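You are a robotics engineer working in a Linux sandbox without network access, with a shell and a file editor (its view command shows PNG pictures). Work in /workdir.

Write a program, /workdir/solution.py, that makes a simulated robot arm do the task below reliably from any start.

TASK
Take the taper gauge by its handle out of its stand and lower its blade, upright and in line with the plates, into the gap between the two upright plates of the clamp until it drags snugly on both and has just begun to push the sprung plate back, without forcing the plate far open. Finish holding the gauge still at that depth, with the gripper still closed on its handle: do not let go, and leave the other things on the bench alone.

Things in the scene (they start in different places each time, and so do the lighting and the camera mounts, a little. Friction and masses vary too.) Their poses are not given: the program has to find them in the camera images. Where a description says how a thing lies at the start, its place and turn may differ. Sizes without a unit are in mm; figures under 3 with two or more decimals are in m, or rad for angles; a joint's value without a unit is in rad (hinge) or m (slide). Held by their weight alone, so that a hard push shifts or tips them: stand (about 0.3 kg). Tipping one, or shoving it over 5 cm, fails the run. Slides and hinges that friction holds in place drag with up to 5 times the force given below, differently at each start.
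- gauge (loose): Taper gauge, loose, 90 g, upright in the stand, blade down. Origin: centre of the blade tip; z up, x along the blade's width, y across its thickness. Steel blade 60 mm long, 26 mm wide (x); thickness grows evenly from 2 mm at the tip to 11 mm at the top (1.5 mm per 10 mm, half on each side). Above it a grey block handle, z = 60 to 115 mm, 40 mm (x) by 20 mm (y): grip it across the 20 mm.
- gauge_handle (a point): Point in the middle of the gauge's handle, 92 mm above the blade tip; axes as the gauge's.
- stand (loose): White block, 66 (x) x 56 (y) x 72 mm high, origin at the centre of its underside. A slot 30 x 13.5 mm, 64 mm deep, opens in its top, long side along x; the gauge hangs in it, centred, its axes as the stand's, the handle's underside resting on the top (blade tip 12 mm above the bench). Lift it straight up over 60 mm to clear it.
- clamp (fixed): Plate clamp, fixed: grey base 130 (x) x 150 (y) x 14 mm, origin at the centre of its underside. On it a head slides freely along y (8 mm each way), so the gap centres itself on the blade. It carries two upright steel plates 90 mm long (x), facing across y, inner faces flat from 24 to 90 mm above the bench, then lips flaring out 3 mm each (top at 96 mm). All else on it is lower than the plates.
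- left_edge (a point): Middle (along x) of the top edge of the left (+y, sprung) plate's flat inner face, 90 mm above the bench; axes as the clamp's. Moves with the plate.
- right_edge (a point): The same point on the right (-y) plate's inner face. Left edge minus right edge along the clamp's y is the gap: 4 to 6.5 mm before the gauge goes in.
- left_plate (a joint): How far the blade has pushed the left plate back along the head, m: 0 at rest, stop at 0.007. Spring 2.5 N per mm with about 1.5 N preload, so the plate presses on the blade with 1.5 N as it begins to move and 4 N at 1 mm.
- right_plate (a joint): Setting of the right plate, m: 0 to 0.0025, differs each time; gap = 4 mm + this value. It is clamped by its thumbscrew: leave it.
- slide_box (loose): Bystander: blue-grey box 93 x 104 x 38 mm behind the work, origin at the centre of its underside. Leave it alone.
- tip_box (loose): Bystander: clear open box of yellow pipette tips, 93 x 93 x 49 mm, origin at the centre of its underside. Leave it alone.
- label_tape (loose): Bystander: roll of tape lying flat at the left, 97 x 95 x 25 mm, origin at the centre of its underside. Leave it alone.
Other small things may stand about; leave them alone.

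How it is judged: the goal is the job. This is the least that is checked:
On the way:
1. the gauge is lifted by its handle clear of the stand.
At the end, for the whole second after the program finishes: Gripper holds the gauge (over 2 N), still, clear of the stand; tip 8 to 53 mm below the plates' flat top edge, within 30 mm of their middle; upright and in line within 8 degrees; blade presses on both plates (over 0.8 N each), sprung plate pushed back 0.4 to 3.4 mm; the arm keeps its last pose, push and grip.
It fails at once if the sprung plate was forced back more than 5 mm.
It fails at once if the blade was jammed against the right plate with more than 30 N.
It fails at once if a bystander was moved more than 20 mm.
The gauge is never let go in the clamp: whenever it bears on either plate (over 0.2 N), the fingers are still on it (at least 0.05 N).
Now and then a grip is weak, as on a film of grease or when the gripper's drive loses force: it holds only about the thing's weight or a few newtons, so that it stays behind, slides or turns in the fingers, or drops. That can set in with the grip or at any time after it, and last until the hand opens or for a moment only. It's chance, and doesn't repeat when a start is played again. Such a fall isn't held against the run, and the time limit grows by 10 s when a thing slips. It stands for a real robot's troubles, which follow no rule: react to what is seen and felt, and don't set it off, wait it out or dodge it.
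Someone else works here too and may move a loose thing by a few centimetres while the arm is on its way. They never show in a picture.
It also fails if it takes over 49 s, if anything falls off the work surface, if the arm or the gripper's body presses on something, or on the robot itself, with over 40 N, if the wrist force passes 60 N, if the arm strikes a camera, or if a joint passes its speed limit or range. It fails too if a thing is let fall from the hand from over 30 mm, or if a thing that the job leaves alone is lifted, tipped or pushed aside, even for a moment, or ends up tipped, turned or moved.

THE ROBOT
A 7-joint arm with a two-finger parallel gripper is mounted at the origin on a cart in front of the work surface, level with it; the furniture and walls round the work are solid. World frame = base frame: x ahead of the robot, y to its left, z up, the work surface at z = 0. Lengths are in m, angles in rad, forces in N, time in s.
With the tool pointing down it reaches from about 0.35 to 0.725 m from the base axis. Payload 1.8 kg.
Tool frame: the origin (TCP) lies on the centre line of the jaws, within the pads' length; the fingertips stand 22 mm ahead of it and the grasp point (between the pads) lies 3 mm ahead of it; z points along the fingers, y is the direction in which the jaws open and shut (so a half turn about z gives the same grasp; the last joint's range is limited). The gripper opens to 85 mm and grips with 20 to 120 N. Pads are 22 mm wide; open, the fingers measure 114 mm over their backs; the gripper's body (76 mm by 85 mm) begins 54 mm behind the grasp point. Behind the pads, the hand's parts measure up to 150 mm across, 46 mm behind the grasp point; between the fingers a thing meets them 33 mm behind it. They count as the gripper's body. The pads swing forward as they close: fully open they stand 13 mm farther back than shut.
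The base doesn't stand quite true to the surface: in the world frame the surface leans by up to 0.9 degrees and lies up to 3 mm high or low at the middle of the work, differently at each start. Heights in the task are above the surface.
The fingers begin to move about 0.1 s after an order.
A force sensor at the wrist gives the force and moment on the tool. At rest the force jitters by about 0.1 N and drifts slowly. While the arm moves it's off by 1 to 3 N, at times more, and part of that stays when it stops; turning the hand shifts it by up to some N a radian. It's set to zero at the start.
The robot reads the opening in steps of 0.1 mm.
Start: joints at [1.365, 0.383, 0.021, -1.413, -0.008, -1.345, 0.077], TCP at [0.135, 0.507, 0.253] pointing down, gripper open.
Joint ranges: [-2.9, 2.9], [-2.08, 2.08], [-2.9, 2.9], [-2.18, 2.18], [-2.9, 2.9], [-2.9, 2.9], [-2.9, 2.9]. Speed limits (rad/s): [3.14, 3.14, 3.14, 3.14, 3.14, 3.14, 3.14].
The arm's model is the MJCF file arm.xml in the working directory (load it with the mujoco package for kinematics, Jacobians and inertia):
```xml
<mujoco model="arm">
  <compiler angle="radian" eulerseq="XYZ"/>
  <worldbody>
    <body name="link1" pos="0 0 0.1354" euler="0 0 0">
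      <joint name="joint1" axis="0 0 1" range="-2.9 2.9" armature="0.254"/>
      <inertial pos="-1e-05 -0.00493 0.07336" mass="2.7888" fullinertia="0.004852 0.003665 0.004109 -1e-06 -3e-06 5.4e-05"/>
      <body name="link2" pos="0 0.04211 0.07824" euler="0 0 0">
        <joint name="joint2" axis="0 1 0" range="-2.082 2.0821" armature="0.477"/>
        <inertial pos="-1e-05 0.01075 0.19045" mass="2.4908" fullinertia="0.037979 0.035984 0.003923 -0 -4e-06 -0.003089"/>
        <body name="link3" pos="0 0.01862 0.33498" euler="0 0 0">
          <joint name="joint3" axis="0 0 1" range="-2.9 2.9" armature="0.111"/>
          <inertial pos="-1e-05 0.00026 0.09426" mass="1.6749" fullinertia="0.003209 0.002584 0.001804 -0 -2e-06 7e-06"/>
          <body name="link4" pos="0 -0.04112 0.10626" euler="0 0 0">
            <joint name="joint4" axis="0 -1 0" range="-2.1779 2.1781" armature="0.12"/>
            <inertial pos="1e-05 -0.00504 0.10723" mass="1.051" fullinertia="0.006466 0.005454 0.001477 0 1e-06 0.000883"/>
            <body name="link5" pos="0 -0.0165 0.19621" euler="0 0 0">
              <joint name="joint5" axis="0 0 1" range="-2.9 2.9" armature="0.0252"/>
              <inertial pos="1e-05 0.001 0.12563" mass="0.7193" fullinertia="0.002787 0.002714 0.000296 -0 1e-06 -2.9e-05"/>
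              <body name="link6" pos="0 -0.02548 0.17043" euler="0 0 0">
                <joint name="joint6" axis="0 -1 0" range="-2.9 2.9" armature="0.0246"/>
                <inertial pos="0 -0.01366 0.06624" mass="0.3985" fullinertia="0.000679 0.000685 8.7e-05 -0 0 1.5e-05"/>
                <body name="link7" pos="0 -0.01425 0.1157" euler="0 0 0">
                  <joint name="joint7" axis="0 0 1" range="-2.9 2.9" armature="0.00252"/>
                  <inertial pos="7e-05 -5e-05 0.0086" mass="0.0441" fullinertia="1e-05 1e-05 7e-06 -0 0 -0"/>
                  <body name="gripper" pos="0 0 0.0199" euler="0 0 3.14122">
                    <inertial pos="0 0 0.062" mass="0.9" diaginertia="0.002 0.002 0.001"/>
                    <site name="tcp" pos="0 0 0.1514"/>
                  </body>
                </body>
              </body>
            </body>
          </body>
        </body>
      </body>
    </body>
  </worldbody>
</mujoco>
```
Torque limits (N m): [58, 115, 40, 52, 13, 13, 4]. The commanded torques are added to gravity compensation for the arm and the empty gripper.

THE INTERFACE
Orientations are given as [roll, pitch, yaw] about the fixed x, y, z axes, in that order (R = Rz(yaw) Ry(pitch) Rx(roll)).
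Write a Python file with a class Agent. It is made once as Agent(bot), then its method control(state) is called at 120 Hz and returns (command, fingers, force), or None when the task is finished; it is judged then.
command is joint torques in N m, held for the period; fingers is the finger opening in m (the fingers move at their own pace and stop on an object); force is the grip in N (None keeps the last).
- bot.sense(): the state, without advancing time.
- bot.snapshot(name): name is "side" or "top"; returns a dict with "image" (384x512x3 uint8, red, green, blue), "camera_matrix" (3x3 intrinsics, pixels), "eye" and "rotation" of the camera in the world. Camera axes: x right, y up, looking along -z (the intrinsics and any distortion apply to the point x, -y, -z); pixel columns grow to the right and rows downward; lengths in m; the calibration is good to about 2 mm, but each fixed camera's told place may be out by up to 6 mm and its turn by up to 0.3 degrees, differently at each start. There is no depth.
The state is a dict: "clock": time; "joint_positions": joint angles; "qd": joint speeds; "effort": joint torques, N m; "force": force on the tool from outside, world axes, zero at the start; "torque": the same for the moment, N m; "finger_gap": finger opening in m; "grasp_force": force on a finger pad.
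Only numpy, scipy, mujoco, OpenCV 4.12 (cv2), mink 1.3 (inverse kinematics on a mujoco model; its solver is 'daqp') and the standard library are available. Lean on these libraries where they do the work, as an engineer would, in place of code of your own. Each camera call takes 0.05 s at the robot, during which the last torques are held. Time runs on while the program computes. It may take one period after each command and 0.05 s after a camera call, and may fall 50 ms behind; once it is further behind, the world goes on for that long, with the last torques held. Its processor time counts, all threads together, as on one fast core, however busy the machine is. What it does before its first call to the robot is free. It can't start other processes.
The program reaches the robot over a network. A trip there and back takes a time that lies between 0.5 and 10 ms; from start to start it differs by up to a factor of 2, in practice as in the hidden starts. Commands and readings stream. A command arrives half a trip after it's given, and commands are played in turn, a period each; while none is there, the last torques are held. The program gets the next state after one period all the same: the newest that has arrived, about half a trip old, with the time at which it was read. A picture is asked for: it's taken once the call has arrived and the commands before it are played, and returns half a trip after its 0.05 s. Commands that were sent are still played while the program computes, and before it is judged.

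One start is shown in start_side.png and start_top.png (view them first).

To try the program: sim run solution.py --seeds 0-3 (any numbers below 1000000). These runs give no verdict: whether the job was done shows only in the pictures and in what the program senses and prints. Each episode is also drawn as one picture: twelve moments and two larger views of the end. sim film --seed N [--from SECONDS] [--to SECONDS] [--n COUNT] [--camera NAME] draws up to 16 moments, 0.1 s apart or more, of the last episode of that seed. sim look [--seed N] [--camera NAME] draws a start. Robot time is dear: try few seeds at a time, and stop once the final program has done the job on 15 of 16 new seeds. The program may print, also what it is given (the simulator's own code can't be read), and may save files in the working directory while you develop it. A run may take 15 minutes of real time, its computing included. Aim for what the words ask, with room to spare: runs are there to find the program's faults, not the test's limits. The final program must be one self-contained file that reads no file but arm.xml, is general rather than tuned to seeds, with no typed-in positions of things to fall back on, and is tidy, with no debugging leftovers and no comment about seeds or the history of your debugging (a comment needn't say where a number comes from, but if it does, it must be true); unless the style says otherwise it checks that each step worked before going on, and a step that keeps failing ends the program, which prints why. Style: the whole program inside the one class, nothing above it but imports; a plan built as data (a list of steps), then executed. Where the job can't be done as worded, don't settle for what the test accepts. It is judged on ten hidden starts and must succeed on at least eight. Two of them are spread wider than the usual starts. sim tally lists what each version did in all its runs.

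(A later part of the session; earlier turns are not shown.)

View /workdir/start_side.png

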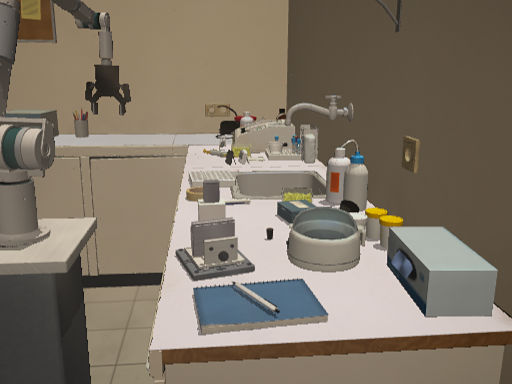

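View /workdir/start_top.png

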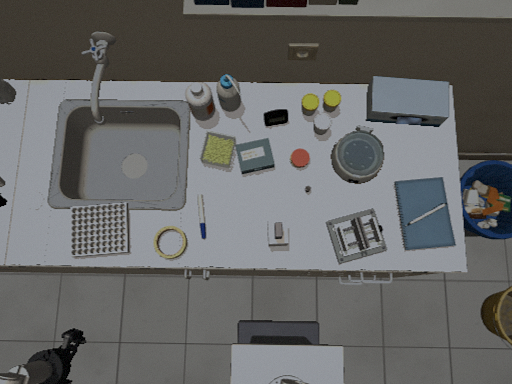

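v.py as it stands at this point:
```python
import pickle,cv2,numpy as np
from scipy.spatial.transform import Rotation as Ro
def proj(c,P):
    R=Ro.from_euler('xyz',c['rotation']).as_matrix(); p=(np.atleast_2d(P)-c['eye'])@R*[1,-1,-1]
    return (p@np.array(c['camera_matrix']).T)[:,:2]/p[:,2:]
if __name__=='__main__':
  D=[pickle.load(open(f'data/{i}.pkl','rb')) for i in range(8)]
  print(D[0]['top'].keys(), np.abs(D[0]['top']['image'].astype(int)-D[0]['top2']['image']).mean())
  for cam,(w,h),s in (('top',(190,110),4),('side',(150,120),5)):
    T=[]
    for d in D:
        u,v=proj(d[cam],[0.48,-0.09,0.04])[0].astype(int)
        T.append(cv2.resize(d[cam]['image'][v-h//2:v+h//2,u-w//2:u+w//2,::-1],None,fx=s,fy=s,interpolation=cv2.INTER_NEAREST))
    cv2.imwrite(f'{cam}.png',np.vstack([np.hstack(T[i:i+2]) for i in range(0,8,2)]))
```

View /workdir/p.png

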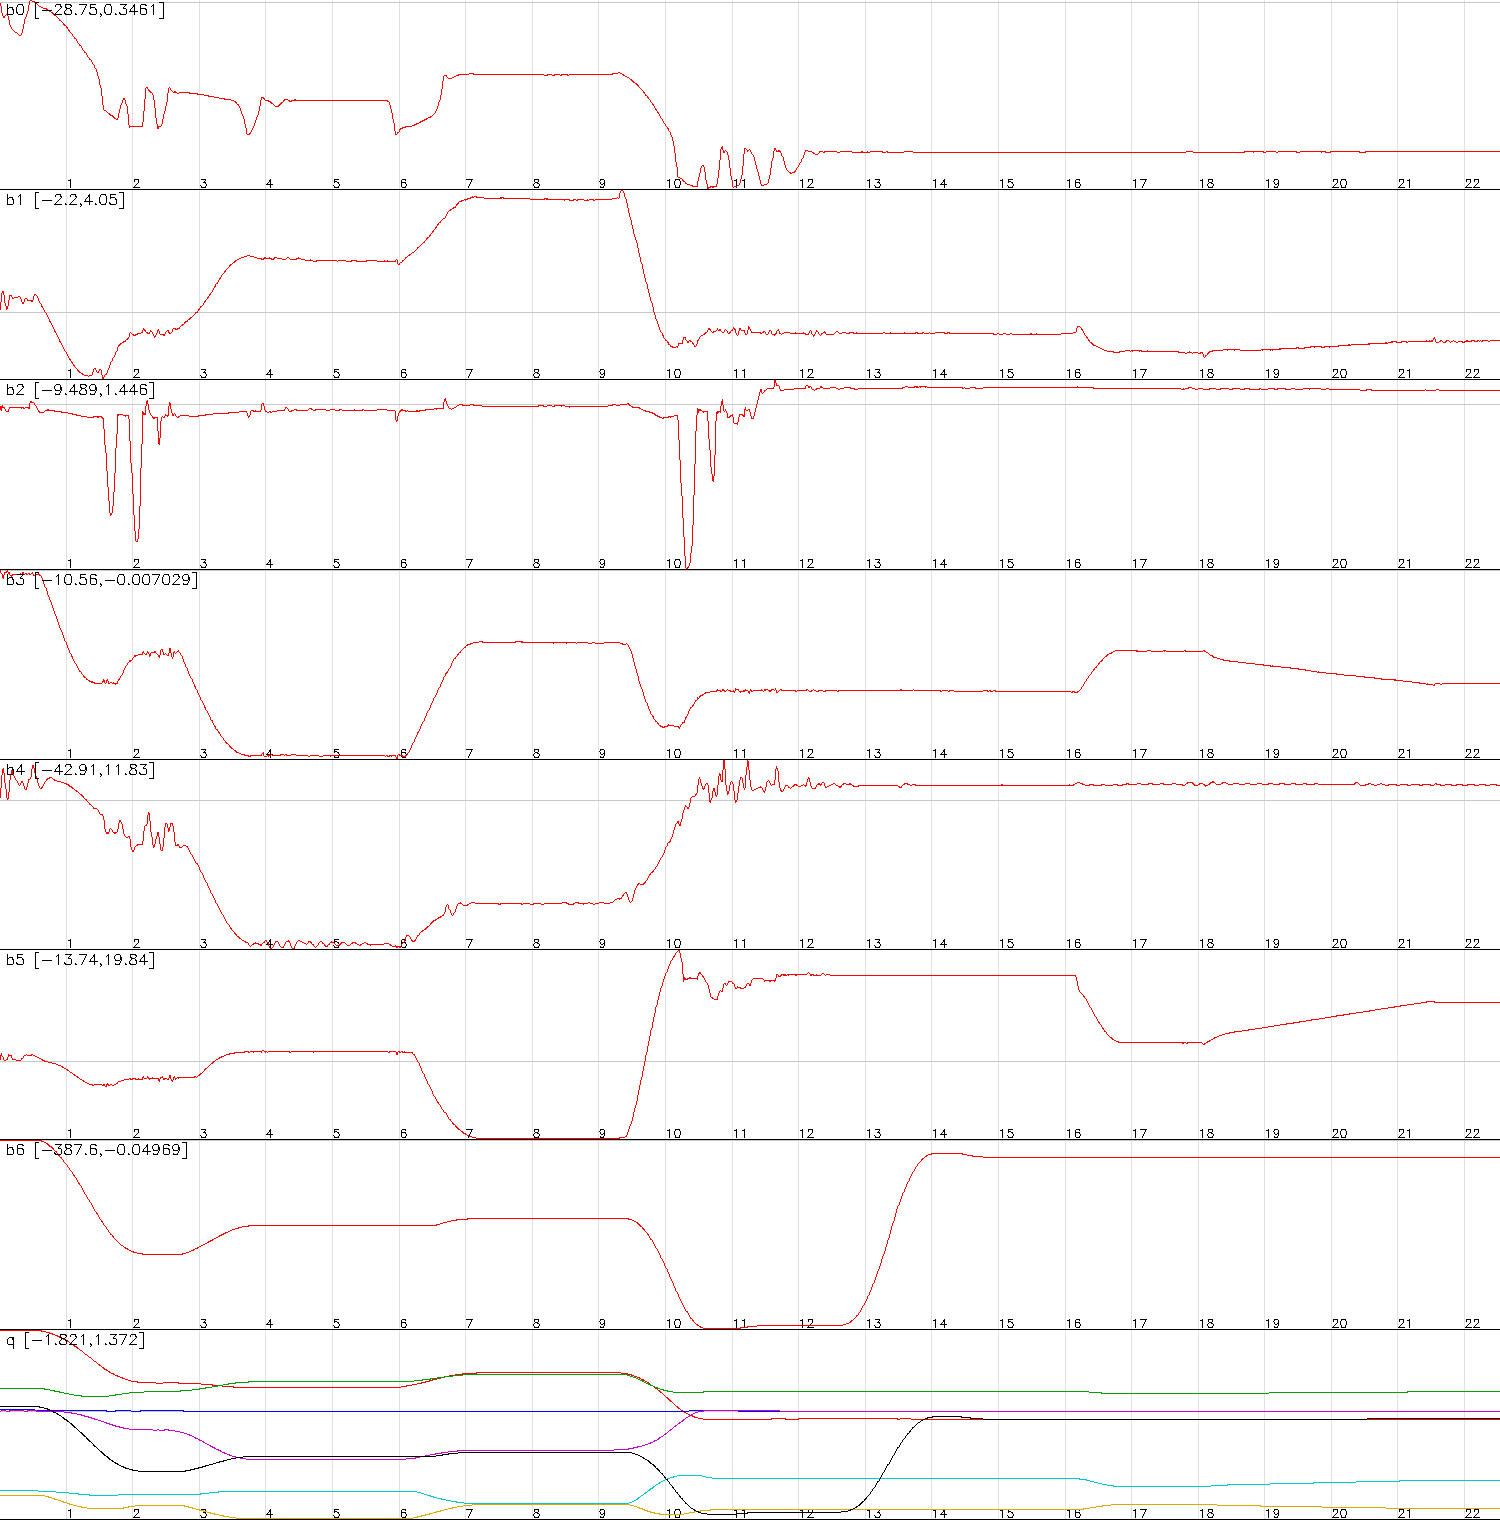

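```bash
cd /workdir; cat > v2.py <<'E'
import pickle,cv2,numpy as np,time
from v import proj
def rect(c,x,y,yaw,z,n,res,img=None):
    a=(np.arange(n)-(n-1)/2)*res; X,Y=np.meshgrid(a,a,indexing='ij'); cs,sn=np.cos(yaw),np.sin(yaw)
    uv=proj(c,np.c_[(x+cs*X-sn*Y).ravel(),(y+sn*X+cs*Y).ravel(),np.full(n*n,z)]).astype(np.float32).reshape(n,n,2)
    return cv2.remap(c['image'] if img is None else img,uv,None,cv2.INTER_CUBIC)
def tm(c):
    g=cv2.cvtColor(c['image'],cv2.COLOR_RGB2GRAY).astype(np.float32)
    r=rect(c,.55,0,0,.01,270,.003,g); a=(np.arange(75)-37)*.003; X,Y=np.meshgrid(a,a,indexing='ij'); best=[]
    for yaw in np.radians(np.arange(-90,90,3)):
        x=np.abs(np.cos(yaw)*X+np.sin(yaw)*Y);y=np.abs(-np.sin(yaw)*X+np.cos(yaw)*Y); d=np.maximum(x-.065,y-.075)
        o=(d>0)&(d<.012);i=(d<0)&(d>-.012);T=(o/o.sum()-i/i.sum()).astype(np.float32)
        s=cv2.matchTemplate(np.log(r+5),T,cv2.TM_CCORR); k=np.unravel_index(s.argmax(),s.shape)
        best.append((s.max(),.55+(k[0]+37-134.5)*.003,(k[1]+37-134.5)*.003,yaw))
    return max(best)
if __name__=='__main__':
  T=[];U=[]
  for i in range(8):
    d=pickle.load(open(f'data/{i}.pkl','rb'));t=time.time();b=tm(d['top']);print(np.round(b,3),time.time()-t)
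    im=rect(d['top'],*b[1:],.096,380,.0005); im=cv2.convertScaleAbs(im,alpha=230/np.percentile(im,95))
    T.append(im[::-1,::-1,::-1].copy())
  for im in T:
    for k in range(-9,10): cv2.line(im,(190+20*k,0),(190+20*k,20 if k else 90),(0,0,255))
  cv2.imwrite('top.png',np.vstack([np.hstack(T[:4]),np.hstack(T[4:])]))
E
python v2.py
```

View /workdir/top.png

```text
[   nan  0.258 -0.292 -1.571] 0.0924386978149414
[   nan  0.258 -0.292 -1.571] 0.07297778129577637
[   nan  0.258 -0.292 -1.571] 0.0717763900756836
[   nan  0.258 -0.292 -1.571] 0.07156181335449219
[   nan  0.258 -0.292 -1.571] 0.0691375732421875
[   nan  0.258 -0.292 -1.571] 0.06878447532653809
[ 0.287  0.698 -0.208 -0.785] 0.07019567489624023
[   nan  0.258 -0.292 -1.571] 0.06836485862731934
/workdir/v2.py:13: RuntimeWarning: invalid value encountered in log
  s=cv2.matchTemplate(np.log(r+5),T,cv2.TM_CCORR); k=np.unravel_index(s.argmax(),s.shape)
```

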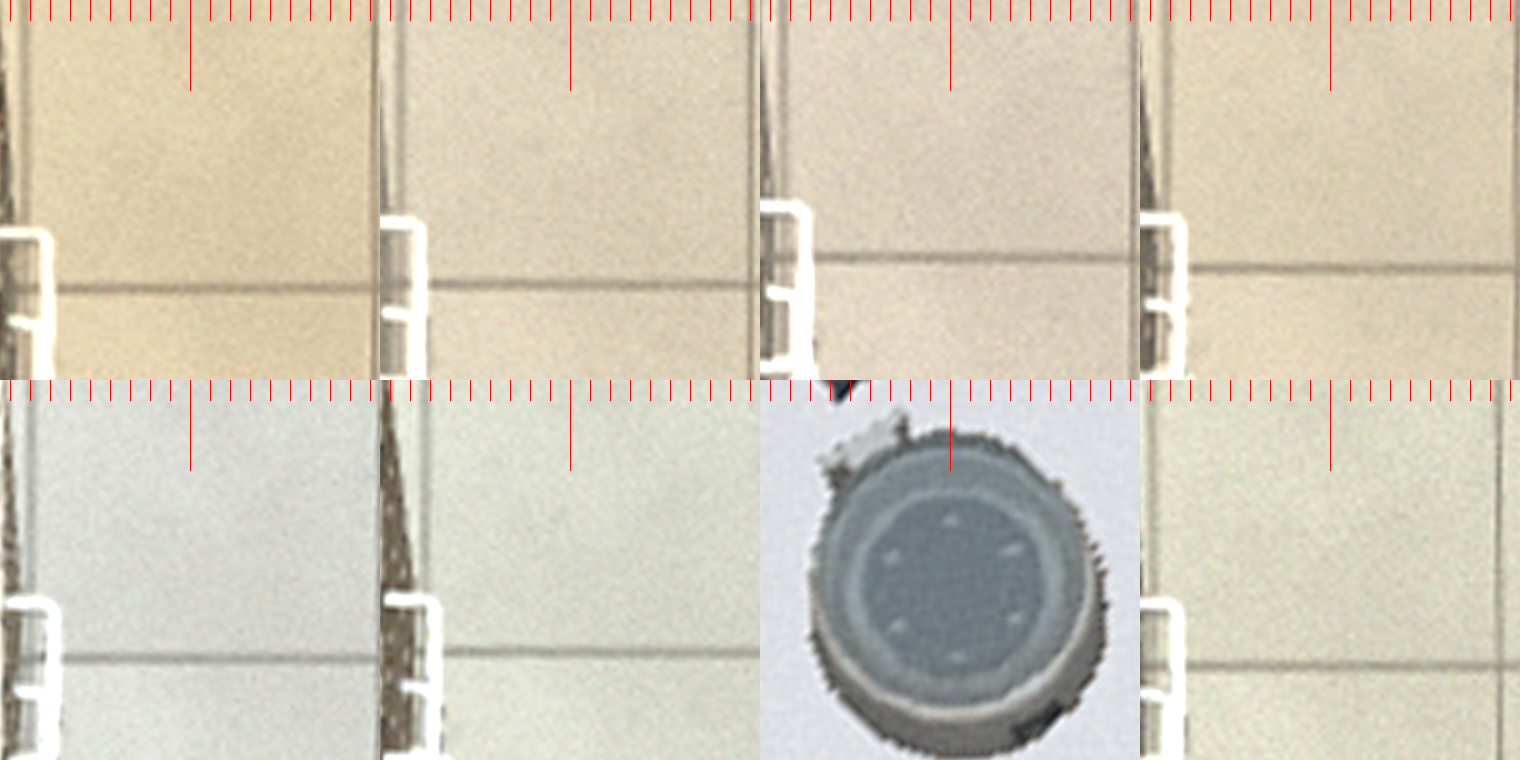

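```bash
cd /workdir; cat > vis.py <<'E'
import pickle,cv2,numpy as np,time,itertools
from scipy.spatial.transform import Rotation
from scipy.optimize import minimize
from scipy.ndimage import map_coordinates
def view(s):
    g=cv2.cvtColor(s['image'].astype(np.float32),cv2.COLOR_RGB2GRAY)
    L=np.log(g+20)
    return dict(grey=g,log=L,K=np.array(s['camera_matrix']),eye=np.array(s['eye']),R=Rotation.from_euler('xyz',s['rotation']).as_matrix()*[1,-1,-1],image=s['image'],shift=np.zeros(2))
def project(v,P):
    p=(P-v['eye'])@v['R']@v['K'].T
    return p[...,:2]/p[...,2:]+v['shift']
def rz(a): c,s=np.cos(a),np.sin(a); return np.array([[c,-s,0],[s,c,0],[0,0,1]])
def rects(v,z,sx,sy,n,step):
    res=.003; a=np.arange(-130,131)*res; out=[]
    X,Y=np.meshgrid(a,a,indexing='ij'); grid=np.dstack([X,Y,0*X]); 
    P=grid+[.55,0,z]; flat=cv2.remap(v['log'],project(v,P).astype(np.float32),None,cv2.INTER_LINEAR)
    hx,hy=round(sx/2/res),round(sy/2/res)
    for yaw in np.radians(np.arange(-90,90,step)):
        A=cv2.getRotationMatrix2D((130,130),np.degrees(yaw),1)
        r=cv2.warpAffine(flat,A,(261,261),flags=cv2.INTER_LINEAR|cv2.WARP_INVERSE_MAP)
        gx=cv2.Sobel(r,-1,0,1,scale=1/8);gy=cv2.Sobel(r,-1,1,0,scale=1/8); m=gx*gx+gy*gy+.03**2
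        ex=cv2.blur(gx*abs(gx)/m,(2*hy-1,3)); ey=cv2.blur(gy*abs(gy)/m,(3,2*hx-1))
        S=np.array([np.roll(ex,-hx,0),-np.roll(ex,hx,0),np.roll(ey,-hy,1),-np.roll(ey,hy,1)])
        s=S.mean(0)+S.min(0)
        for i,j in np.argwhere((s>.35)&(s==cv2.dilate(s,np.ones((9,9))))):
            p=rz(yaw)@grid[i,j]+[.55,0,0]
            if .33<np.hypot(*p[:2])<.75 and p[0]>.33: out.append((s[i,j],p[0],p[1],yaw))
    keep=[]
    for c in sorted(out,reverse=True):
        if all(np.hypot(c[1]-k[1],c[2]-k[2])>.012 or abs(np.sin(c[3]-k[3]))>.3 for k in keep): keep.append(c)
        if len(keep)==n:break
    return keep
if __name__=='__main__':
  from v2 import rect
  T=[]
  for i in range(8):
    d=pickle.load(open(f'data/{i}.pkl','rb'));t=time.time();v=view(d['top']);c=rects(v,.014,.13,.15,3,4);print(np.round(c,3).tolist(),time.time()-t)
    print('   ',np.round(rects(v,.12,.042,.022,4,10),3).tolist())
    im=rect(d['top'],*c[0][1:],.096,380,.0005); im=cv2.convertScaleAbs(im,alpha=230/np.percentile(im,95))
    T.append(im[::-1,::-1,::-1].copy())
  for im in T:
    for k in range(-9,10): cv2.line(im,(190+20*k,0),(190+20*k,20 if k else 90),(0,0,255))
  cv2.imwrite('top.png',np.vstack([np.hstack(T[:4]),np.hstack(T[4:])]))
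E
python vis.py
```

View /workdir/top.png

```text
[[1.448, 0.5, -0.079, 0.314], [0.579, 0.701, -0.198, 0.663], [0.549, 0.689, -0.198, -0.524]] 0.06608843803405762
    [[1.387, 0.545, 0.187, -0.349], [0.987, 0.391, 0.29, -0.175], [0.95, 0.745, -0.064, 0.698], [0.933, 0.546, 0.187, -0.698]]
[[1.609, 0.579, -0.009, -0.314], [0.541, 0.469, 0.382, -1.501], [0.539, 0.418, 0.376, -1.501]] 0.06175065040588379
    [[1.192, 0.429, -0.152, -0.175], [1.146, 0.437, 0.258, -0.175], [1.027, 0.428, -0.151, -0.524], [1.023, 0.438, 0.257, 0.175]]
[[1.736, 0.493, 0.133, 0.175], [0.902, 0.421, 0.376, -1.501], [0.84, 0.48, 0.196, 0.244]] 0.059548377990722656
    [[1.122, 0.414, -0.152, -0.698], [1.075, 0.446, 0.247, 0.175], [1.019, 0.344, 0.25, -1.396], [0.975, 0.412, -0.151, -0.349]]
[[1.33, 0.531, 0.147, -0.244], [1.03, 0.411, 0.372, 0.105], [1.014, 0.526, 0.131, -0.314]] 0.05940842628479004
    [[1.248, 0.455, 0.261, 0.175], [1.161, 0.346, 0.257, -1.396], [1.159, 0.456, 0.263, -0.175], [1.045, 0.49, 0.089, -0.349]]
[[1.326, 0.483, 0.123, -0.314], [0.853, 0.412, 0.381, -1.501], [0.743, 0.497, 0.186, -0.244]] 0.05864119529724121
    [[1.348, 0.743, -0.083, 1.222], [1.253, 0.742, -0.09, -1.571], [1.132, 0.744, -0.081, 0.873], [1.12, 0.48, -0.061, -0.349]]
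[[1.574, 0.49, -0.096, -0.175], [0.84, 0.412, 0.381, -1.501], [0.563, 0.702, -0.205, 0.663]] 0.05913519859313965
    [[1.141, 0.462, 0.058, -0.698], [1.074, 0.34, 0.255, -1.571], [1.025, 0.413, 0.264, -0.349], [0.982, 0.342, 0.256, -1.222]]
[[1.204, 0.443, 0.124, -0.035], [0.922, 0.41, 0.125, -0.035], [0.563, 0.403, 0.118, 1.431]] 0.059102773666381836
    [[1.095, 0.403, 0.264, -0.349], [1.031, 0.344, 0.253, -1.396], [0.985, 0.434, -0.107, -0.175], [0.957, 0.435, -0.109, 0.175]]
[[1.513, 0.498, -0.07, -0.175], [0.55, 0.418, 0.379, -1.501], [0.529, 0.463, 0.382, -1.431]] 0.05937528610229492
    [[1.231, 0.522, 0.157, 0.175], [1.11, 0.409, 0.297, -0.349], [1.054, 0.523, 0.157, -0.175], [0.959, 0.409, 0.297, 0.0]]
```

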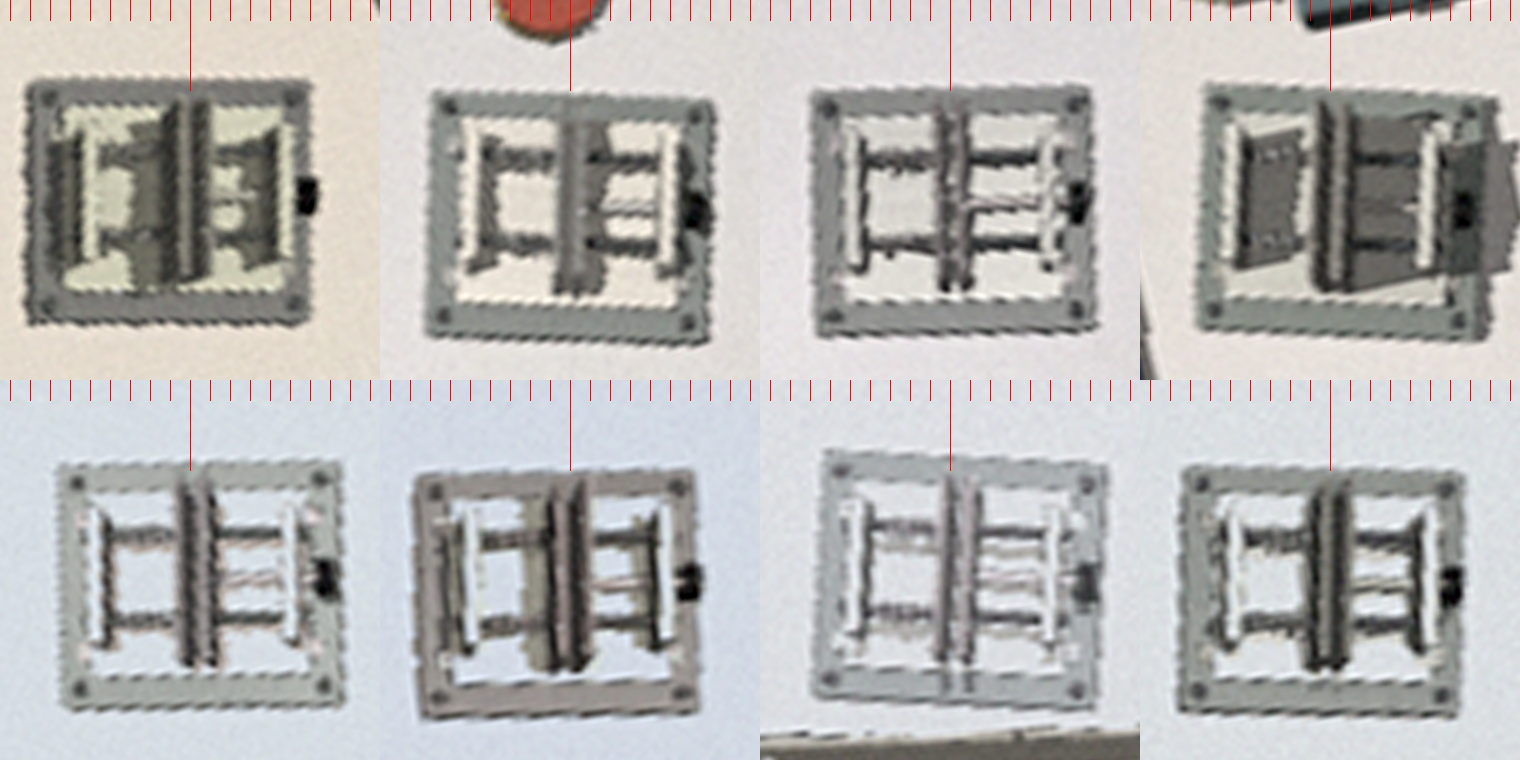

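```bash
cd /workdir; cat >> vis.py <<'E'

def edges(boxes,eye,pose,step=4):
    """boxes mm rows (x0,x1,y0,y1,z0,z1) -> visible points, dirs in the object frame"""
    B=np.array(boxes,float).reshape(-1,3,2);P=[];D=[]
    for b in B:
        for ax in range(3):
            n=int((b[ax,1]-b[ax,0])/step)
            if n<3: continue
            for u,w in itertools.product(b[ax-1],b[ax-2]):
                p=np.zeros((n-1,3));p[:,ax]=np.linspace(*b[ax],n+1)[1:-1];p[:,ax-1]=u;p[:,ax-2]=w;P.append(p);D.append(np.tile(np.eye(3)[ax],(n-1,1)))
    P=np.vstack(P);D=np.vstack(D)
    ray=(eye-pose[:3])@rz(pose[3])*1e3-P
    t=(B[None]+[.02,-.02]-P[:,None,:,None])/ray[:,None,:,None]
    a=t.min(3).max(2);b=t.max(3).min(2);vis=~((a<b)&(b>0)).any(1)
    return P[vis]/1e3,D[vis]
def scorer(v,boxes,pose,sig):
    P,D=edges(boxes,v['eye'],pose)
    R=rz(pose[3]);W=P@R.T+pose[:3];t=project(v,W+D@R.T*1e-3)-project(v,W);L=np.linalg.norm(t,axis=1);t/=L[:,None]
    key=('g',sig)
    if key not in v:
        b=cv2.GaussianBlur(v['log'],(0,0),sig); v[key]=np.dstack([cv2.Scharr(b,-1,1,0,scale=1/32),cv2.Scharr(b,-1,0,1,scale=1/32)])
    G=v[key];w=L/L.sum()
    def f(pose,shift=0):
        uv=project(v,P@rz(pose[3]).T+pose[:3])+shift
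        g=cv2.remap(G,uv[None].astype(np.float32),None,cv2.INTER_CUBIC)[0]
        n=(g[:,0]*t[:,1]-g[:,1]*t[:,0])**2
        return w@(n/((g*g).sum(1)+(.07/sig)**2))
    return f
def draw(v,boxes,pose,n=45,s=5,shift=0):
    P,D=edges(boxes,v['eye'],pose,2);uv=project(v,P@rz(pose[3]).T+pose[:3])+shift;c=uv.mean(0).astype(int)-n
    im=cv2.resize(v['image'][c[1]:c[1]+2*n,c[0]:c[0]+2*n,::-1],None,fx=s,fy=s,interpolation=cv2.INTER_NEAREST)
    for p in ((uv-c+.5)*s).astype(int): cv2.circle(im,tuple(p.tolist()),0,(0,0,255),-1)
    return im
def nm(f,x0,st,n=200):
    st=np.array(st);k=len(st)
    r=minimize(lambda u:-f(x0+u*st),np.zeros(k),method='Nelder-Mead',options=dict(initial_simplex=np.vstack([np.zeros(k),np.eye(k)]),maxfev=n,xatol=.03,fatol=1e-3))
    return x0+r.x*st,-r.fun
E
cat > f1.py <<'E'
from vis import *
def clamp(g):
    fx,fy,fz,ex,ey0,ey1,ez,py,ly=g
    return [(-65,65,-75,75,0,14),(-fx,fx,-fy,fy,14,fz),(-ex,ex,ey0,ey1,fz,ez),(-ex,ex,-ey1,-ey0,fz,ez),(-45,45,-py,py,fz,90),(-45,45,-ly,ly,94,96)]
g=np.array([48,60,24,36,46,54,66,7.5,9.5])
V=[];X=[]
for i in range(8):
    d=pickle.load(open(f'data/{i}.pkl','rb'));t,s=view(d['top']),view(d['side']);c=rects(t,.014,.13,.15,3,4)[0]
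    V.append((t,s));X.append(np.array([c[1],c[2],0,c[3],0,0]))
def fit(g,first):
  for i,(t,s) in enumerate(V):
    x=X[i];B=clamp(g)
    for sig in (1.2,.6):
        ft=scorer(t,B[:1] if first else B,x[:4],sig);fs=scorer(s,B,x[:4],sig)
        if first and sig>1:
            x[[0,1,3]]=nm(lambda u:ft(np.r_[u[:2],0,u[2]]),x[[0,1,3]],[.002,.002,.02])[0]
            x[4:]=max(itertools.product(range(-7,8),repeat=2),key=lambda u:fs(x[:4],np.array(u)))
        k=[0,1,3,4,5]
        x[k],sc=nm(lambda u:ft(np.r_[u[:2],0,u[2]])+fs(np.r_[u[:2],0,u[2]],u[3:]),x[k],[.001,.001,.01,.5,.5])
    print(np.round(x*[1e3,1e3,1e3,57.3,1,1],2),round(ft(x[:4]),3),round(fs(x[:4],x[4:]),3))
def tot(g): return sum(scorer(t,clamp(g),x[:4],.6)(x[:4])+scorer(s,clamp(g),x[:4],.6)(x[:4],x[4:]) for (t,s),x in zip(V,X))
fit(g,True)
for it in range(3):
    for j in range(len(g)):
        g[j]=max(g[j]+np.arange(-4,4.1,.5),key=lambda a:tot(np.r_[g[:j],a,g[j+1:]]))
    print(g);fit(g,False)
cv2.imwrite('top.png',np.vstack([np.hstack([draw(V[i][c],clamp(g),X[i][:4],n=40,shift=X[i][4:]*c) for i in r]) for c in (0,1) for r in (range(4),range(4,8))]))
E
python f1.py | tail -40
```

View /workdir/top.png

```text
[500.44 -80.24   0.    17.4    3.59   1.95] 0.787 0.458
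[ 5.8033e+02 -9.9900e+00  0.0000e+00 -1.9650e+01 -1.0800e+00  3.4000e-01] 0.739 0.484
[493.67 133.68   0.    11.04   1.31   2.69] 0.754 0.476
[531.24 148.17   0.   -15.9   -0.78  -1.58] 0.65 0.385
[481.52 122.43   0.   -16.75   1.9   -0.7 ] 0.555 0.38
[ 4.9076e+02 -9.5770e+01  0.0000e+00 -8.7500e+00 -4.0000e-01  1.0000e+00] 0.721 0.567
[443.7  122.78   0.    -4.6    2.11  -2.12] 0.51 0.427
[ 4.9886e+02 -7.1280e+01  0.0000e+00 -1.1000e+01 -1.6400e+00  3.7000e-01] 0.712 0.568
[47.5 56.5 24.5 33.5 48.  50.  67.5  5.5  7.5]
[500.77 -80.27   0.    18.12   3.57   2.21] 0.687 0.474
[ 5.8066e+02 -1.0640e+01  0.0000e+00 -1.9570e+01 -1.1500e+00  2.5000e-01] 0.607 0.513
[494.06 133.8    0.    11.02   1.13   2.92] 0.552 0.501
[531.13 147.64   0.   -16.46  -1.47  -1.19] 0.62 0.409
[481.47 120.95   0.   -17.05   2.    -1.04] 0.534 0.386
[ 4.9128e+02 -9.5790e+01  0.0000e+00 -8.6400e+00 -5.0000e-01  2.5000e-01] 0.647 0.622
[444.18 121.38   0.    -4.66   1.89  -2.03] 0.449 0.465
[499.65 -70.03   0.   -10.82  -2.66   0.8 ] 0.596 0.611
[47.5 56.  24.5 33.5 50.5 50.  68.   7.   7.5]
[500.71 -80.15   0.    17.98   3.64   2.27] 0.71 0.476
[ 5.8044e+02 -1.1320e+01  0.0000e+00 -1.9540e+01 -1.1300e+00  2.2000e-01] 0.618 0.518
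[494.67 131.15   0.    10.98   0.88   2.7 ] 0.571 0.5
[531.06 147.76   0.   -16.47  -1.41  -1.11] 0.634 0.41
[481.56 121.24   0.   -17.01   1.97  -0.98] 0.55 0.379
[ 4.9143e+02 -9.6290e+01  0.0000e+00 -8.7400e+00 -5.4000e-01  2.0000e-01] 0.653 0.627
[444.19 121.23   0.    -4.8    1.95  -2.02] 0.466 0.461
[499.66 -69.77   0.   -10.91  -2.62   0.95] 0.6 0.613
[47.5 56.  24.5 33.5 50.5 50.  68.   7.   7.5]
[500.72 -80.08   0.    18.08   3.61   2.25] 0.71 0.477
[ 5.8038e+02 -1.1360e+01  0.0000e+00 -1.9550e+01 -1.0800e+00  1.9000e-01] 0.618 0.517
[494.61 131.18   0.    11.07   0.9    2.64] 0.571 0.5
[531.09 147.86   0.   -16.32  -1.41  -1.14] 0.634 0.41
[481.58 121.17   0.   -17.08   1.97  -0.97] 0.55 0.379
[ 4.9134e+02 -9.6280e+01  0.0000e+00 -8.7400e+00 -4.9000e-01  2.0000e-01] 0.652 0.627
[444.08 121.1    0.    -4.84   1.98  -2.06] 0.466 0.461
[499.36 -71.86   0.   -10.96  -2.     0.78] 0.646 0.611
```

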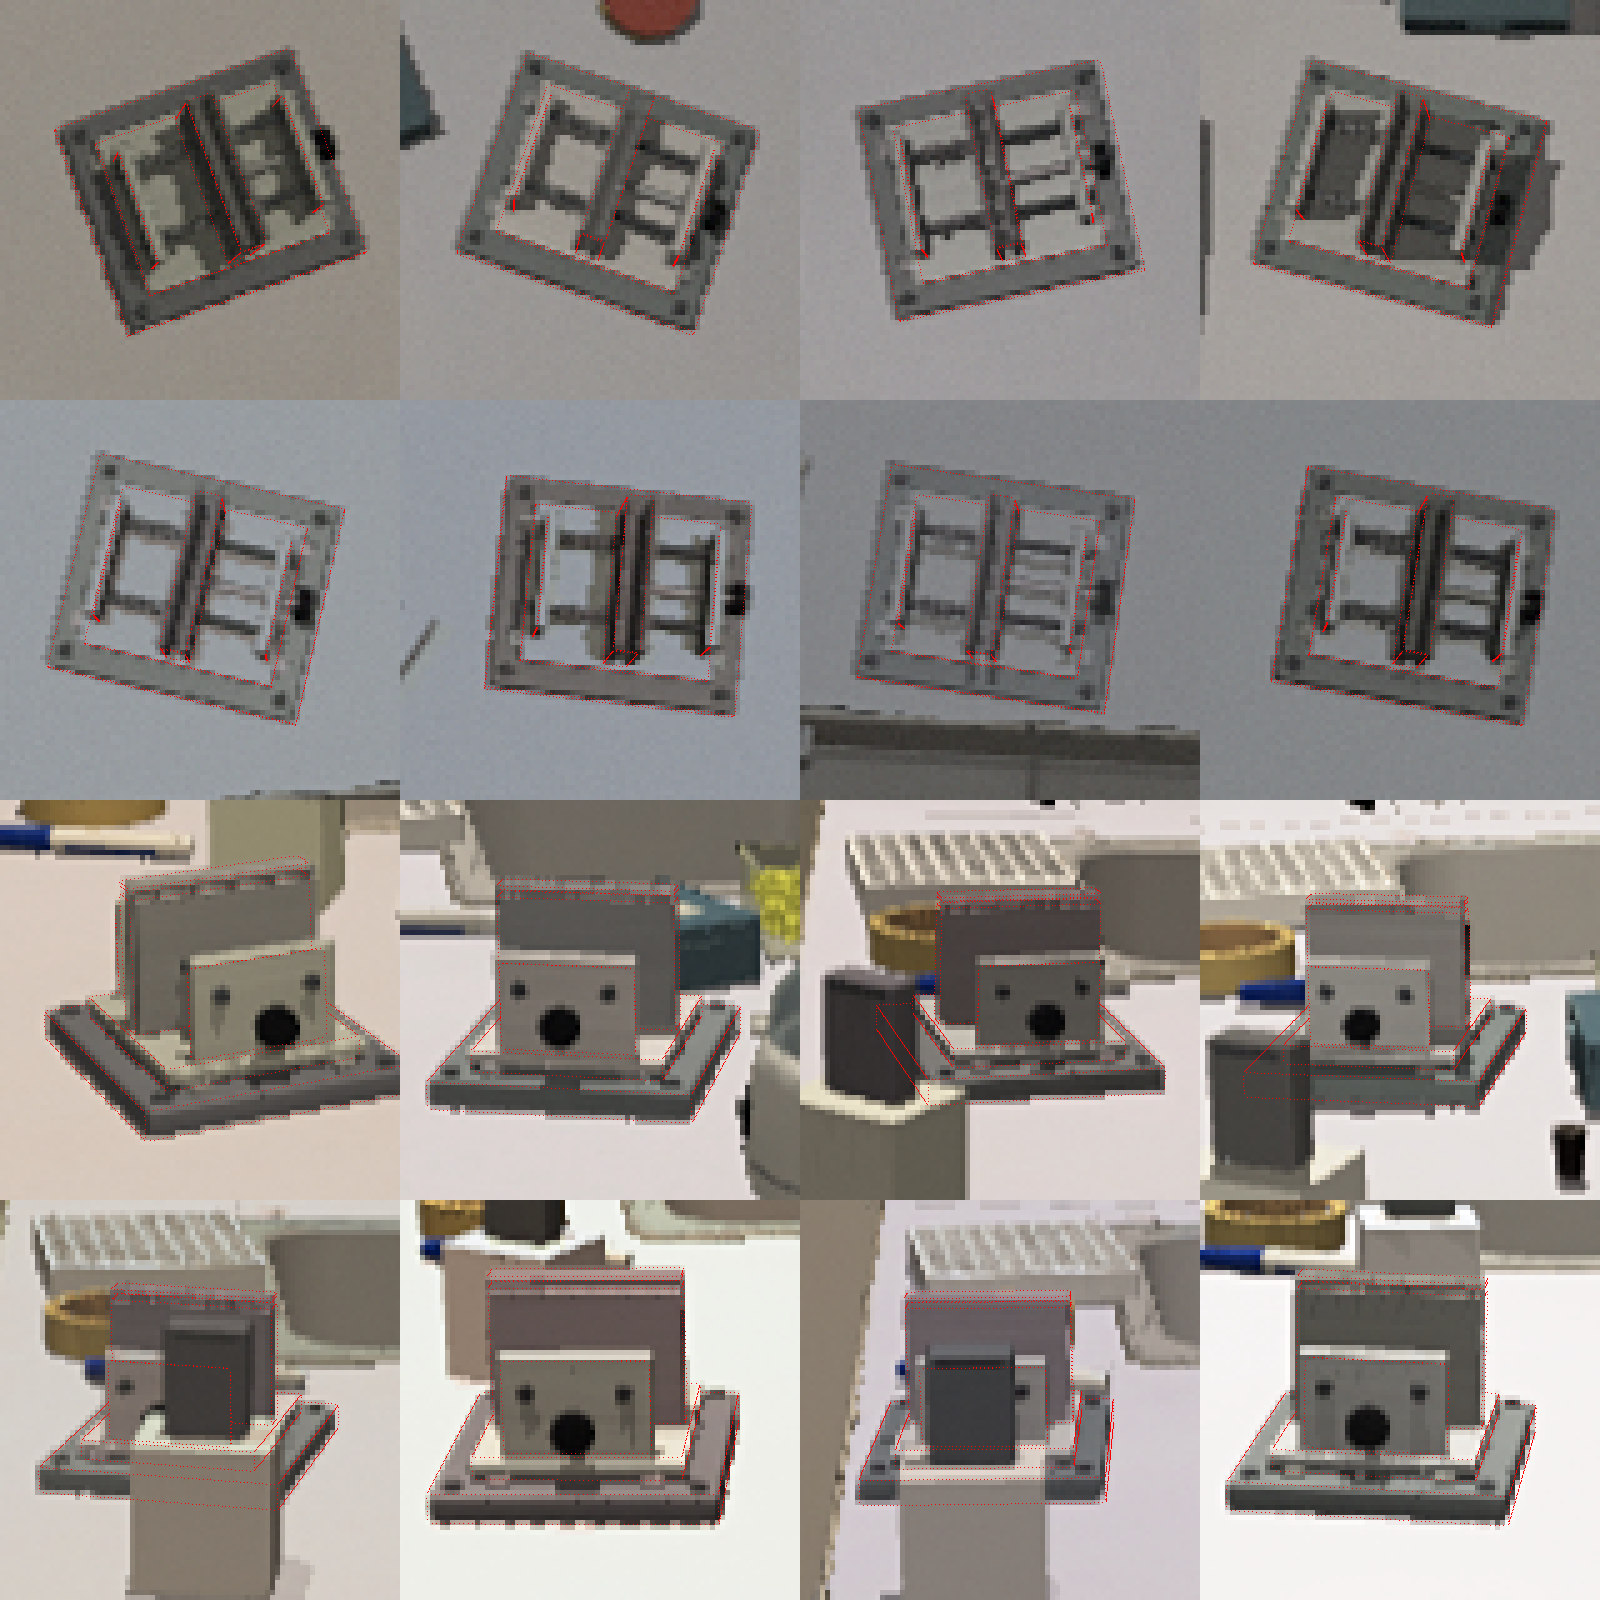

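```bash
cd /workdir; cat > f2.py <<'E'
from vis import *
from v2 import rect
T=[];X=[]
for i in range(8):
    d=pickle.load(open(f'data/{i}.pkl','rb'));t=view(d['top']);c=rects(t,.014,.13,.15,3,4)[0]
    x=np.array(c[1:])
    for sig in (1.2,.7):
        ft=scorer(t,[(-64.5,64.5,-74.5,74.5,0,14)],np.r_[x[:2],0,x[2]],sig)
        x,sc=nm(lambda u:ft(np.r_[u[:2],0,u[2]]),x,[.002,.002,.02])
    X.append(x)
    ray=(t['eye']-np.r_[x[:2],0])@rz(x[2]);print(np.round(x*[1e3,1e3,57.3],2),sc,ray[:2]/ray[2])
    im=rect(d['top'],*x,.093,760,.00025); im=cv2.convertScaleAbs(im,alpha=230/np.percentile(im,95))[::-1,::-1,::-1]
    pr=im[220:540].mean(0).astype(np.uint8);im=np.vstack([im[300:460],np.tile(pr,(60,1,1)),np.full((200,760,3),255,np.uint8)])
    for k in range(-9,10): cv2.line(im,(380+40*k,200),(380+40*k,420),(200,200,200) if k else (0,0,255))
    cv2.polylines(im,[np.c_[np.arange(760),420-pr.mean(1)*.8].astype(np.int32)],False,0)
    T.append(im)
pickle.dump(X,open('X.pkl','wb'))
cv2.imwrite('top.png',np.vstack([np.hstack(T[i:i+2]) for i in range(0,8,2)]))
E
python f2.py
```

View /workdir/top.png

```text
[500.12 -80.32  17.83] 0.7938390210107439 [-0.0809549   0.14417815]
[580.04  -9.94 -19.63] 0.7470732776202584 [-0.19975243 -0.00799167]
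[493.5  133.66  11.03] 0.7676639563591948 [-0.14899671 -0.02584053]
[530.85 147.88 -16.01] 0.6666758243376968 [-0.14016372 -0.11248621]
[480.98 122.32 -17.05] 0.5549945822878659 [-0.09441267 -0.06524831]
[490.52 -95.7   -8.89] 0.732447288143988 [-0.15586449  0.08370505]
[442.94 122.43  -4.73] 0.5066693987116243 [-0.08584993 -0.05969366]
[498.6  -71.24 -11.06] 0.7187938878362076 [-0.15580319  0.07133067]
```

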